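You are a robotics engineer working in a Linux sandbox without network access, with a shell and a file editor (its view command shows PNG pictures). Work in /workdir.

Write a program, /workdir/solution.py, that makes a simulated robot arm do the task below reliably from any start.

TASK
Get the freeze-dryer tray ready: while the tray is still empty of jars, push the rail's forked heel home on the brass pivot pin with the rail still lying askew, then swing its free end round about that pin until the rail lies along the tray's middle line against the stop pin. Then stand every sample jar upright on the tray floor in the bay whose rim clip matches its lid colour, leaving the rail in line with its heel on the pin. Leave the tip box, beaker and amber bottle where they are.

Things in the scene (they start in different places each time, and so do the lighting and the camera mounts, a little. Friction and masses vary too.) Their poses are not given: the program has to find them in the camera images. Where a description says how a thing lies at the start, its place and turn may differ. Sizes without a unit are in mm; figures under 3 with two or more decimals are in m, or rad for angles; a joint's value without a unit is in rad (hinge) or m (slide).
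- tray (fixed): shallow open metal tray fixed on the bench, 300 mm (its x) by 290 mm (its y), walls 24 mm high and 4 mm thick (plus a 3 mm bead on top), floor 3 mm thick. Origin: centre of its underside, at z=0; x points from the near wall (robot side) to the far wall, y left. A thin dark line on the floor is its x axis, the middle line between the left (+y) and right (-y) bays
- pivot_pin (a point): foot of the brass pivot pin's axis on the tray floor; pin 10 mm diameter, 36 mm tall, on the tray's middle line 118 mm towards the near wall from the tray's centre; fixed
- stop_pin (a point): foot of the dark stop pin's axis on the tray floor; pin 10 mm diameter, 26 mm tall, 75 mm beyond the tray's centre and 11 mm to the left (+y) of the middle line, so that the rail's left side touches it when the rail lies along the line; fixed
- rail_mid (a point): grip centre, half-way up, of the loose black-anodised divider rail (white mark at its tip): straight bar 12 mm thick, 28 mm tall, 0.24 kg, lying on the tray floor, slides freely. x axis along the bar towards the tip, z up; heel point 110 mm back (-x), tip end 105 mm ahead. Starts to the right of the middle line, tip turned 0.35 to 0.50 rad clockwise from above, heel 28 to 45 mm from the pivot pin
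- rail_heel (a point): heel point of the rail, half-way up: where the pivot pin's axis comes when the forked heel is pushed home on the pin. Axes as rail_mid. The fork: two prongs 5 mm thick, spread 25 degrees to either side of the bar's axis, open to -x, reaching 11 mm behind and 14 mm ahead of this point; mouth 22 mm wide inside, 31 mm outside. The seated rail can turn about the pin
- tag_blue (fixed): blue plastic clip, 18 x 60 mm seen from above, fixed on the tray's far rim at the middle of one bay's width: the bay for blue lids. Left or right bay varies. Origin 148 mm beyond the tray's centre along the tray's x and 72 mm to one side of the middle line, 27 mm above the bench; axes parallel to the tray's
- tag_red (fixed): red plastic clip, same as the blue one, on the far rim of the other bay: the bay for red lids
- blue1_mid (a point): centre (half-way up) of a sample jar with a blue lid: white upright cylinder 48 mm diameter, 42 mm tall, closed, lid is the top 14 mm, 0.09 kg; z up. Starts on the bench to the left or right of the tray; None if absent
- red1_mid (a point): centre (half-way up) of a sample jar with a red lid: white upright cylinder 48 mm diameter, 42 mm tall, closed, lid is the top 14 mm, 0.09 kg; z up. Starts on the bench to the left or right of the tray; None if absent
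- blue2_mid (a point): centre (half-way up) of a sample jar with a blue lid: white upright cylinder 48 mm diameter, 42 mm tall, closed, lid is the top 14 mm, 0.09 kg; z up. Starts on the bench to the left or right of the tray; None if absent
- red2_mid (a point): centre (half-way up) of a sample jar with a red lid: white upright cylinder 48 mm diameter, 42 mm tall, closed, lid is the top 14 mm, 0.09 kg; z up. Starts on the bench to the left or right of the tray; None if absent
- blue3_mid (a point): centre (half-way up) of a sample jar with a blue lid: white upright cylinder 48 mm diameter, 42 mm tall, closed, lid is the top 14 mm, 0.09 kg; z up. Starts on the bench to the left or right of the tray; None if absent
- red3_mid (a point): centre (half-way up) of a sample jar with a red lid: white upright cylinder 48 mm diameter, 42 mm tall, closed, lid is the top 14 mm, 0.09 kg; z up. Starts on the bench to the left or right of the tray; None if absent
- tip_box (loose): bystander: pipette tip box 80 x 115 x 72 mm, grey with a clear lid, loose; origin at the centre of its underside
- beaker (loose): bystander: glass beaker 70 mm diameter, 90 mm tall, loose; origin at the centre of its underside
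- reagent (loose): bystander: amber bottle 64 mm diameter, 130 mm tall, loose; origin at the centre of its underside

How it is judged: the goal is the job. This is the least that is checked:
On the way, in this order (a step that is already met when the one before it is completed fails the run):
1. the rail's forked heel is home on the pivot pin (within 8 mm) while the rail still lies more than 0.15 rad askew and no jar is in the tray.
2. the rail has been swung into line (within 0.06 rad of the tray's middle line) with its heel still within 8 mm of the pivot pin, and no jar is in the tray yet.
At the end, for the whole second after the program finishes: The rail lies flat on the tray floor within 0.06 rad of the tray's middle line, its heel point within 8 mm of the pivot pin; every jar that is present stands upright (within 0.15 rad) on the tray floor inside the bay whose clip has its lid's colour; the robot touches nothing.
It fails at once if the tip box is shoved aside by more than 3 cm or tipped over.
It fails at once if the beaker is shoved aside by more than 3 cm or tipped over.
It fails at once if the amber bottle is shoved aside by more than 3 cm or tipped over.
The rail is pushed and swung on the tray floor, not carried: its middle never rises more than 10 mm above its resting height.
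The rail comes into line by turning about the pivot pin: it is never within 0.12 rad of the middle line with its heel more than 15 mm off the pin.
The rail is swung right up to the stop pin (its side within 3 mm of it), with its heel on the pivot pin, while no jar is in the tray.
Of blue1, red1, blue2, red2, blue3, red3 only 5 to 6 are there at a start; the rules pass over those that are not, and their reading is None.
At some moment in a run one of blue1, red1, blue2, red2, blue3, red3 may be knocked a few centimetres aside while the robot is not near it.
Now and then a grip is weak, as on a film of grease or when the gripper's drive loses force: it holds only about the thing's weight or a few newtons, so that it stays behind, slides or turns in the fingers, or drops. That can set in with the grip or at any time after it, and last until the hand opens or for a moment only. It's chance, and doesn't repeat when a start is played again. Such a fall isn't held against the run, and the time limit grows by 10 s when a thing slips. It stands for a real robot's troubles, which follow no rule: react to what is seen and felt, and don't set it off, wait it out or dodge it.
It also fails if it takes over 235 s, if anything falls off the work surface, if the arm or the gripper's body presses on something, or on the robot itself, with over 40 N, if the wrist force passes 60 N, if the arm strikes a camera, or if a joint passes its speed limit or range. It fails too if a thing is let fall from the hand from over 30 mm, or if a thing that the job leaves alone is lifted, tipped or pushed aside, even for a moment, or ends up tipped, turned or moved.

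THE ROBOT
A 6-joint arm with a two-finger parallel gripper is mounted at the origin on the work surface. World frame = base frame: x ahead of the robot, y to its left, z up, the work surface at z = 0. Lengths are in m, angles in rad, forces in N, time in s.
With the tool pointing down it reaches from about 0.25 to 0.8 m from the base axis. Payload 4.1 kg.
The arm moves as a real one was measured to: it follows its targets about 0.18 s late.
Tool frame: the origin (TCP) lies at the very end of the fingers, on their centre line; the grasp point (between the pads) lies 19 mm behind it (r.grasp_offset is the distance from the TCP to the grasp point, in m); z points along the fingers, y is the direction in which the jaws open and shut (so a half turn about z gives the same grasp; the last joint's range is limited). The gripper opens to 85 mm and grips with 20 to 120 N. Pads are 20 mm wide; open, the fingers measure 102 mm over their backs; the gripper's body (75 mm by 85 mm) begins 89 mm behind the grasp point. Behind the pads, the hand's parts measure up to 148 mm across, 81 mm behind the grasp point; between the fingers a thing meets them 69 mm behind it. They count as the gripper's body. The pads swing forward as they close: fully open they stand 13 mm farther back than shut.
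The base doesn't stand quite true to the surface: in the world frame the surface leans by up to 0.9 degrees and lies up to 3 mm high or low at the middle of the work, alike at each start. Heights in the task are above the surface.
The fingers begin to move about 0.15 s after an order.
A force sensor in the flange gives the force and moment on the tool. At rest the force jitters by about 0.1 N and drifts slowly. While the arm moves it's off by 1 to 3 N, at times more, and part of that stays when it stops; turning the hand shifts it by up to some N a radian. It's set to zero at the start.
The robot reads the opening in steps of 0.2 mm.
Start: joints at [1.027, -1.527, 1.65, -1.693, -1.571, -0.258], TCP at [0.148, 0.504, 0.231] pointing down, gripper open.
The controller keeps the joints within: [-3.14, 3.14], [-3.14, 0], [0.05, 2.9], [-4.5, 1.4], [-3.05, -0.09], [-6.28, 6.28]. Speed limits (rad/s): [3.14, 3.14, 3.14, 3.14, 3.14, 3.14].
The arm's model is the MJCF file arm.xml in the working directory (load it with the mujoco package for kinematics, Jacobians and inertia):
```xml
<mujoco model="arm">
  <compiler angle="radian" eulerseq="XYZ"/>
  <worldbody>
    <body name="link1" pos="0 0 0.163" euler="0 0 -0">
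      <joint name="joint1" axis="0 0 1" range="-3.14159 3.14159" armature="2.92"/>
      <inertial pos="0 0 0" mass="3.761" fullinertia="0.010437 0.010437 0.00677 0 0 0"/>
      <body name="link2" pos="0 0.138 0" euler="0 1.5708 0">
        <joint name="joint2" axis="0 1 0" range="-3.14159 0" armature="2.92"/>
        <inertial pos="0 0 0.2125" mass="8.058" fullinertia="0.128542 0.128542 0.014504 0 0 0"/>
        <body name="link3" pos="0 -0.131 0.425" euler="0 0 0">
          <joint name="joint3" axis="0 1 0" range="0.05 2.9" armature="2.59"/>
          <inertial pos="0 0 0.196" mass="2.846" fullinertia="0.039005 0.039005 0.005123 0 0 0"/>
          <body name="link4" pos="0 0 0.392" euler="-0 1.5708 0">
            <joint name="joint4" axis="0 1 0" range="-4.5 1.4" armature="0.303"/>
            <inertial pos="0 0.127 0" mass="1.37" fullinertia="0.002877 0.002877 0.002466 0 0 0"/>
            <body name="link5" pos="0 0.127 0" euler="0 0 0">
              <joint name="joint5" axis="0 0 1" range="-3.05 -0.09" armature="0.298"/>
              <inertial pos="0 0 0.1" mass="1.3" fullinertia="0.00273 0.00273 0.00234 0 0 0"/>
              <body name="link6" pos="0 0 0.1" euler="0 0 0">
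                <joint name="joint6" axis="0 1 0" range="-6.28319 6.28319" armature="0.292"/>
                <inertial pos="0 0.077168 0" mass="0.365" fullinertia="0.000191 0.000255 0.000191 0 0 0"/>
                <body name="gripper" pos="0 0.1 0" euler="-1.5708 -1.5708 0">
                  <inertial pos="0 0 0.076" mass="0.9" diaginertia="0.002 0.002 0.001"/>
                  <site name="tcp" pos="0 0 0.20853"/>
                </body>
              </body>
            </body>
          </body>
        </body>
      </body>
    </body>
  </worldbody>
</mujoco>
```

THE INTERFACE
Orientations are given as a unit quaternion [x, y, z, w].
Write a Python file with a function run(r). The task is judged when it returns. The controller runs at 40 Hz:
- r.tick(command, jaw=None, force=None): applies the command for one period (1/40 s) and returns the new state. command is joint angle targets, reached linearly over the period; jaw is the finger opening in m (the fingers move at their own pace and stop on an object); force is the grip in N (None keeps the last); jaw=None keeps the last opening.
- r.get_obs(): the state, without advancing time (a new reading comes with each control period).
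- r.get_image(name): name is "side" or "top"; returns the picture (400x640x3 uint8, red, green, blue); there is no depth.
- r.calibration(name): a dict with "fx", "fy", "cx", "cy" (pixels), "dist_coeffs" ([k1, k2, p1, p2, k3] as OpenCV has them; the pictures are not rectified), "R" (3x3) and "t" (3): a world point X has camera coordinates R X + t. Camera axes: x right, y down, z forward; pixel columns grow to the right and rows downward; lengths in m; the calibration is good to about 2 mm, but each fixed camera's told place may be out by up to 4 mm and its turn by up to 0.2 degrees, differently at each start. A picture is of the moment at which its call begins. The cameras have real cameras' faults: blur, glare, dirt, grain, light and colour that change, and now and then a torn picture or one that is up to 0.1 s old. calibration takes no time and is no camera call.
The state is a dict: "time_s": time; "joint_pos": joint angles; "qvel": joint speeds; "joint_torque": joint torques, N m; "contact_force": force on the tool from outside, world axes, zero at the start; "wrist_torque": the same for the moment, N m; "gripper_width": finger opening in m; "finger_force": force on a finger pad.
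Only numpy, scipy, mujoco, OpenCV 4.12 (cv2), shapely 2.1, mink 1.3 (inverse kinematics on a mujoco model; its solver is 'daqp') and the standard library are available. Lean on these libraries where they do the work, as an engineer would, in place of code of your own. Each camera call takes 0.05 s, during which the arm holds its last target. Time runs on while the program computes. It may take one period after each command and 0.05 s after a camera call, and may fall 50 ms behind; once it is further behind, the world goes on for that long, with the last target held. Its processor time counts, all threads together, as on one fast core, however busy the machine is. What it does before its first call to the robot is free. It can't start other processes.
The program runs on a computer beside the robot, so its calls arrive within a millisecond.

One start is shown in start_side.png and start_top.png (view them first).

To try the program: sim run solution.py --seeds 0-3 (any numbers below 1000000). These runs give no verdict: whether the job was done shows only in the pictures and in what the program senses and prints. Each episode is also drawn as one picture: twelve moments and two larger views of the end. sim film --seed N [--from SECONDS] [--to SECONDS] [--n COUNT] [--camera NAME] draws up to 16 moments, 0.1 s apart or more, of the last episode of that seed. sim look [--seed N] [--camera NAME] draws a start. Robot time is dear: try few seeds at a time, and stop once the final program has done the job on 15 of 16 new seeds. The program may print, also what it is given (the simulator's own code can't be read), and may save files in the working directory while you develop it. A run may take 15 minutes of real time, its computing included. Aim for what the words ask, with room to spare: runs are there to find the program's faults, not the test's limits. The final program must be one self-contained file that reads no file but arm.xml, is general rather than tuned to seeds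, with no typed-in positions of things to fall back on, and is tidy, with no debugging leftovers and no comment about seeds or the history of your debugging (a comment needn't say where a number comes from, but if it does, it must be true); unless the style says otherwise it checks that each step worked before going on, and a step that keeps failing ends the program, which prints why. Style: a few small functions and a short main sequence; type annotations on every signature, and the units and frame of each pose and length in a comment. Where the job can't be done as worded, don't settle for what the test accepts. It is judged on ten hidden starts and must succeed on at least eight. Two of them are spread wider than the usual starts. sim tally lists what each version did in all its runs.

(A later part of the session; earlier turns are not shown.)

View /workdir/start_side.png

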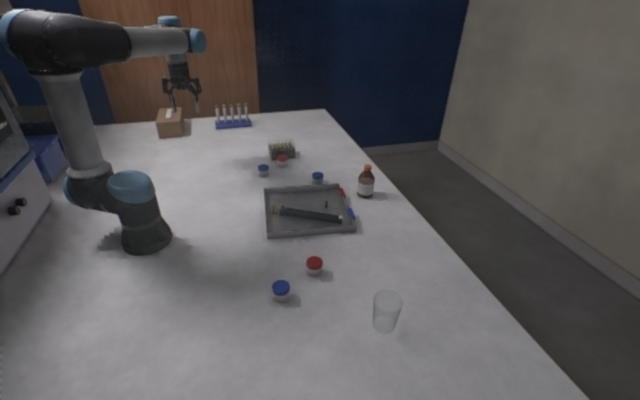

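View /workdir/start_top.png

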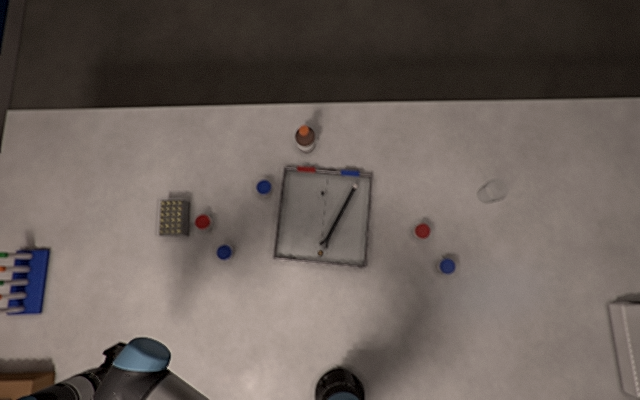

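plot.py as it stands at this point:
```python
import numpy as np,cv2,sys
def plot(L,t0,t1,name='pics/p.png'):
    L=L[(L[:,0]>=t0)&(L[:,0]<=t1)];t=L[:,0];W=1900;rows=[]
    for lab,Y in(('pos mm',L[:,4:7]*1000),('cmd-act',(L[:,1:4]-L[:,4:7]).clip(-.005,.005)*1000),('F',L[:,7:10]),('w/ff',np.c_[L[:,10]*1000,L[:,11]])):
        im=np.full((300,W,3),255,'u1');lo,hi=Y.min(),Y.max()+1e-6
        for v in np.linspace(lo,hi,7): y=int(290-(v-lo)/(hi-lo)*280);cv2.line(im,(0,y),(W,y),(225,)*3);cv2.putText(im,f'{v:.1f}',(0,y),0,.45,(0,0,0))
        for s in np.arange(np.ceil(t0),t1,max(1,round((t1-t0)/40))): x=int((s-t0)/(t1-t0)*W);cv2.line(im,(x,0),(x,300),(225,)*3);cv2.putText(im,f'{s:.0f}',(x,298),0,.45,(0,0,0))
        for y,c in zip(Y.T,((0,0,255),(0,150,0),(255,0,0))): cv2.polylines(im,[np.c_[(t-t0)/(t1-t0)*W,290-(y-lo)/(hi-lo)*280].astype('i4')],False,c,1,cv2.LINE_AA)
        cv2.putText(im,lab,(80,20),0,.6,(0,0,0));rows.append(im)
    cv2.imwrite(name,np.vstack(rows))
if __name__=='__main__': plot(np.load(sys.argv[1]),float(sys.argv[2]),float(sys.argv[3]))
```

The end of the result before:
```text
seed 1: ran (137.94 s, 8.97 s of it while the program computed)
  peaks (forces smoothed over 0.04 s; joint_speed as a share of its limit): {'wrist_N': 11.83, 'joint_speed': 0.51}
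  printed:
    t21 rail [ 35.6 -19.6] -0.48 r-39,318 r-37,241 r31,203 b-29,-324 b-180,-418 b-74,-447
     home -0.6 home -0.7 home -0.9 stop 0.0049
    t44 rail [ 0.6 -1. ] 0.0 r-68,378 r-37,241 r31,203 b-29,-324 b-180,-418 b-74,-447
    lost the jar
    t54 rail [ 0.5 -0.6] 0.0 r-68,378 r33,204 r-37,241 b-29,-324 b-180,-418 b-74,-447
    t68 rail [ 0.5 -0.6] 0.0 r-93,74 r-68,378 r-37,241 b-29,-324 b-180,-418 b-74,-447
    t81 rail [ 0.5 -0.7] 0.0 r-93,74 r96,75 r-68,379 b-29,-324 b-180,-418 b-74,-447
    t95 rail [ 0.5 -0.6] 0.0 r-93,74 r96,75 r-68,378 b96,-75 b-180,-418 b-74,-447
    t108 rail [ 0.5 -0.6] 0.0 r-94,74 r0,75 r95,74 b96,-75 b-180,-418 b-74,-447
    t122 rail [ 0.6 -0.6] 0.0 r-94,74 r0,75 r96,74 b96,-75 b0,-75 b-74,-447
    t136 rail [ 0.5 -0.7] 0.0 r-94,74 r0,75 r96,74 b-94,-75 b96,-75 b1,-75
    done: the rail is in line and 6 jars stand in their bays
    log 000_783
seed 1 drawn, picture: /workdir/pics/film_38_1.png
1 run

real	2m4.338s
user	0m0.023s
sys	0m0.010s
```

View /workdir/pics/film_38_1.png

```bash
cd /workdir; cat > pl.py <<'E'
from plot import *
import pickle,glob
plot(pickle.load(open(glob.glob(f'logs/{sys.argv[1]}*')[0],'rb'))['log'],float(sys.argv[2]),float(sys.argv[3]))
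E
python3 pl.py 000 22 68; sim tally
```

View /workdir/pics/p.png

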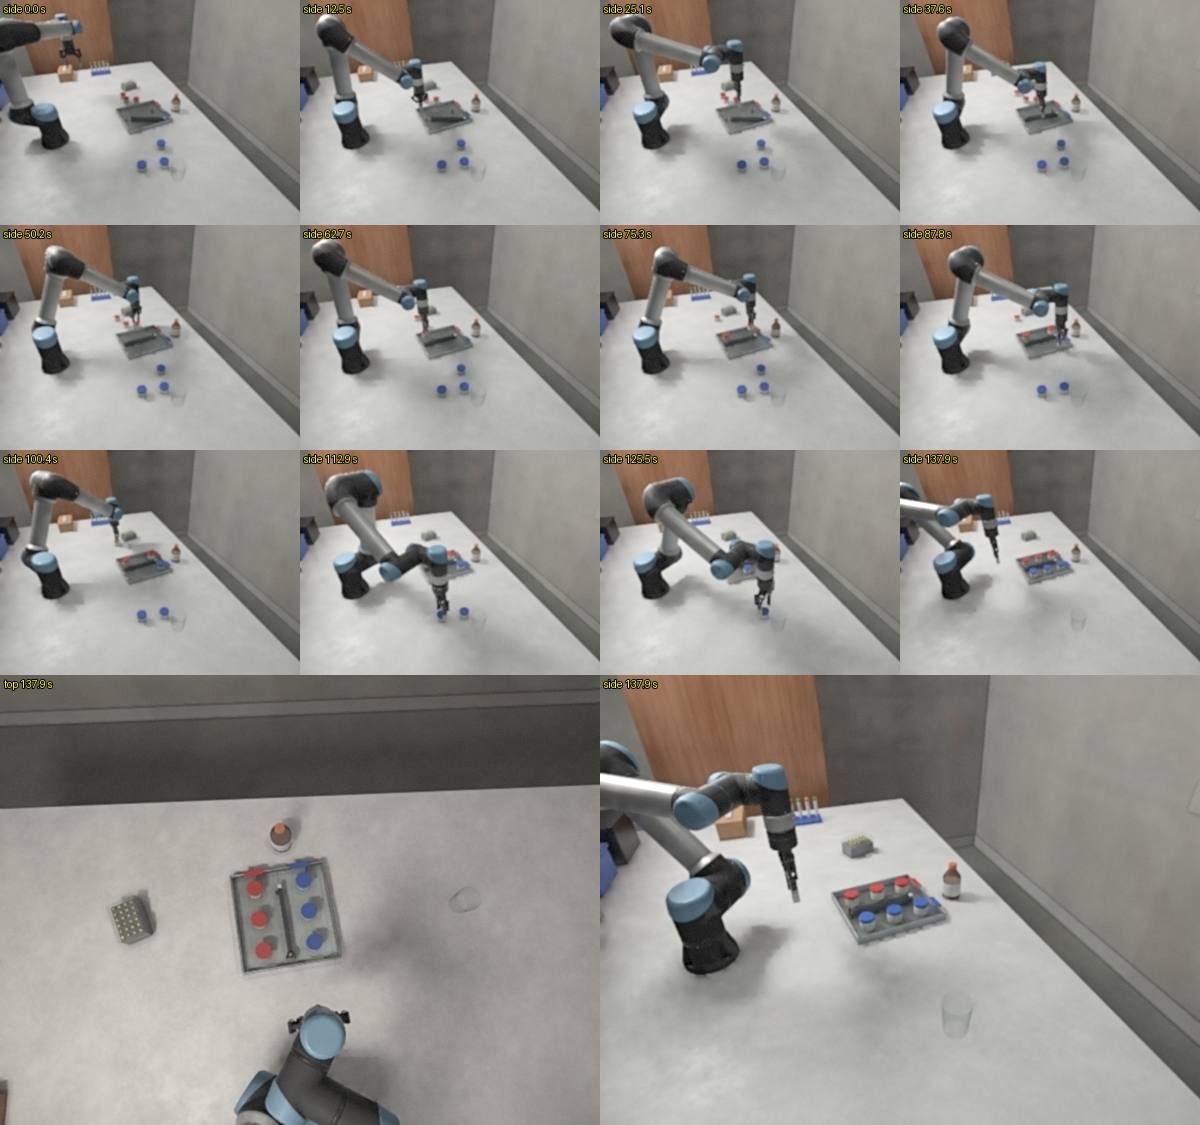

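```text
version 1, grab.py: 2 runs, on seeds 0-1; peak wrist force 0 N, highest fall 0 mm, largest shift of a thing to be left alone 0 mm
version 2, grab.py: 10 runs, on seeds 2-11; peak wrist force 0 N, highest fall 0 mm, largest shift of a thing to be left alone 0 mm
version 3, grab.py: 24 runs, on seeds 12-35; peak wrist force 0 N, highest fall 0 mm, largest shift of a thing to be left alone 0 mm
version 4, x.py: 1 runs, on seeds 0; peak wrist force 31 N, highest fall 0 mm, largest shift of a thing to be left alone 0 mm
version 5, x.py: 1 runs, on seeds 1; peak wrist force 12 N, highest fall 0 mm, largest shift of a thing to be left alone 0 mm
The program as it stands hasn't run.
```

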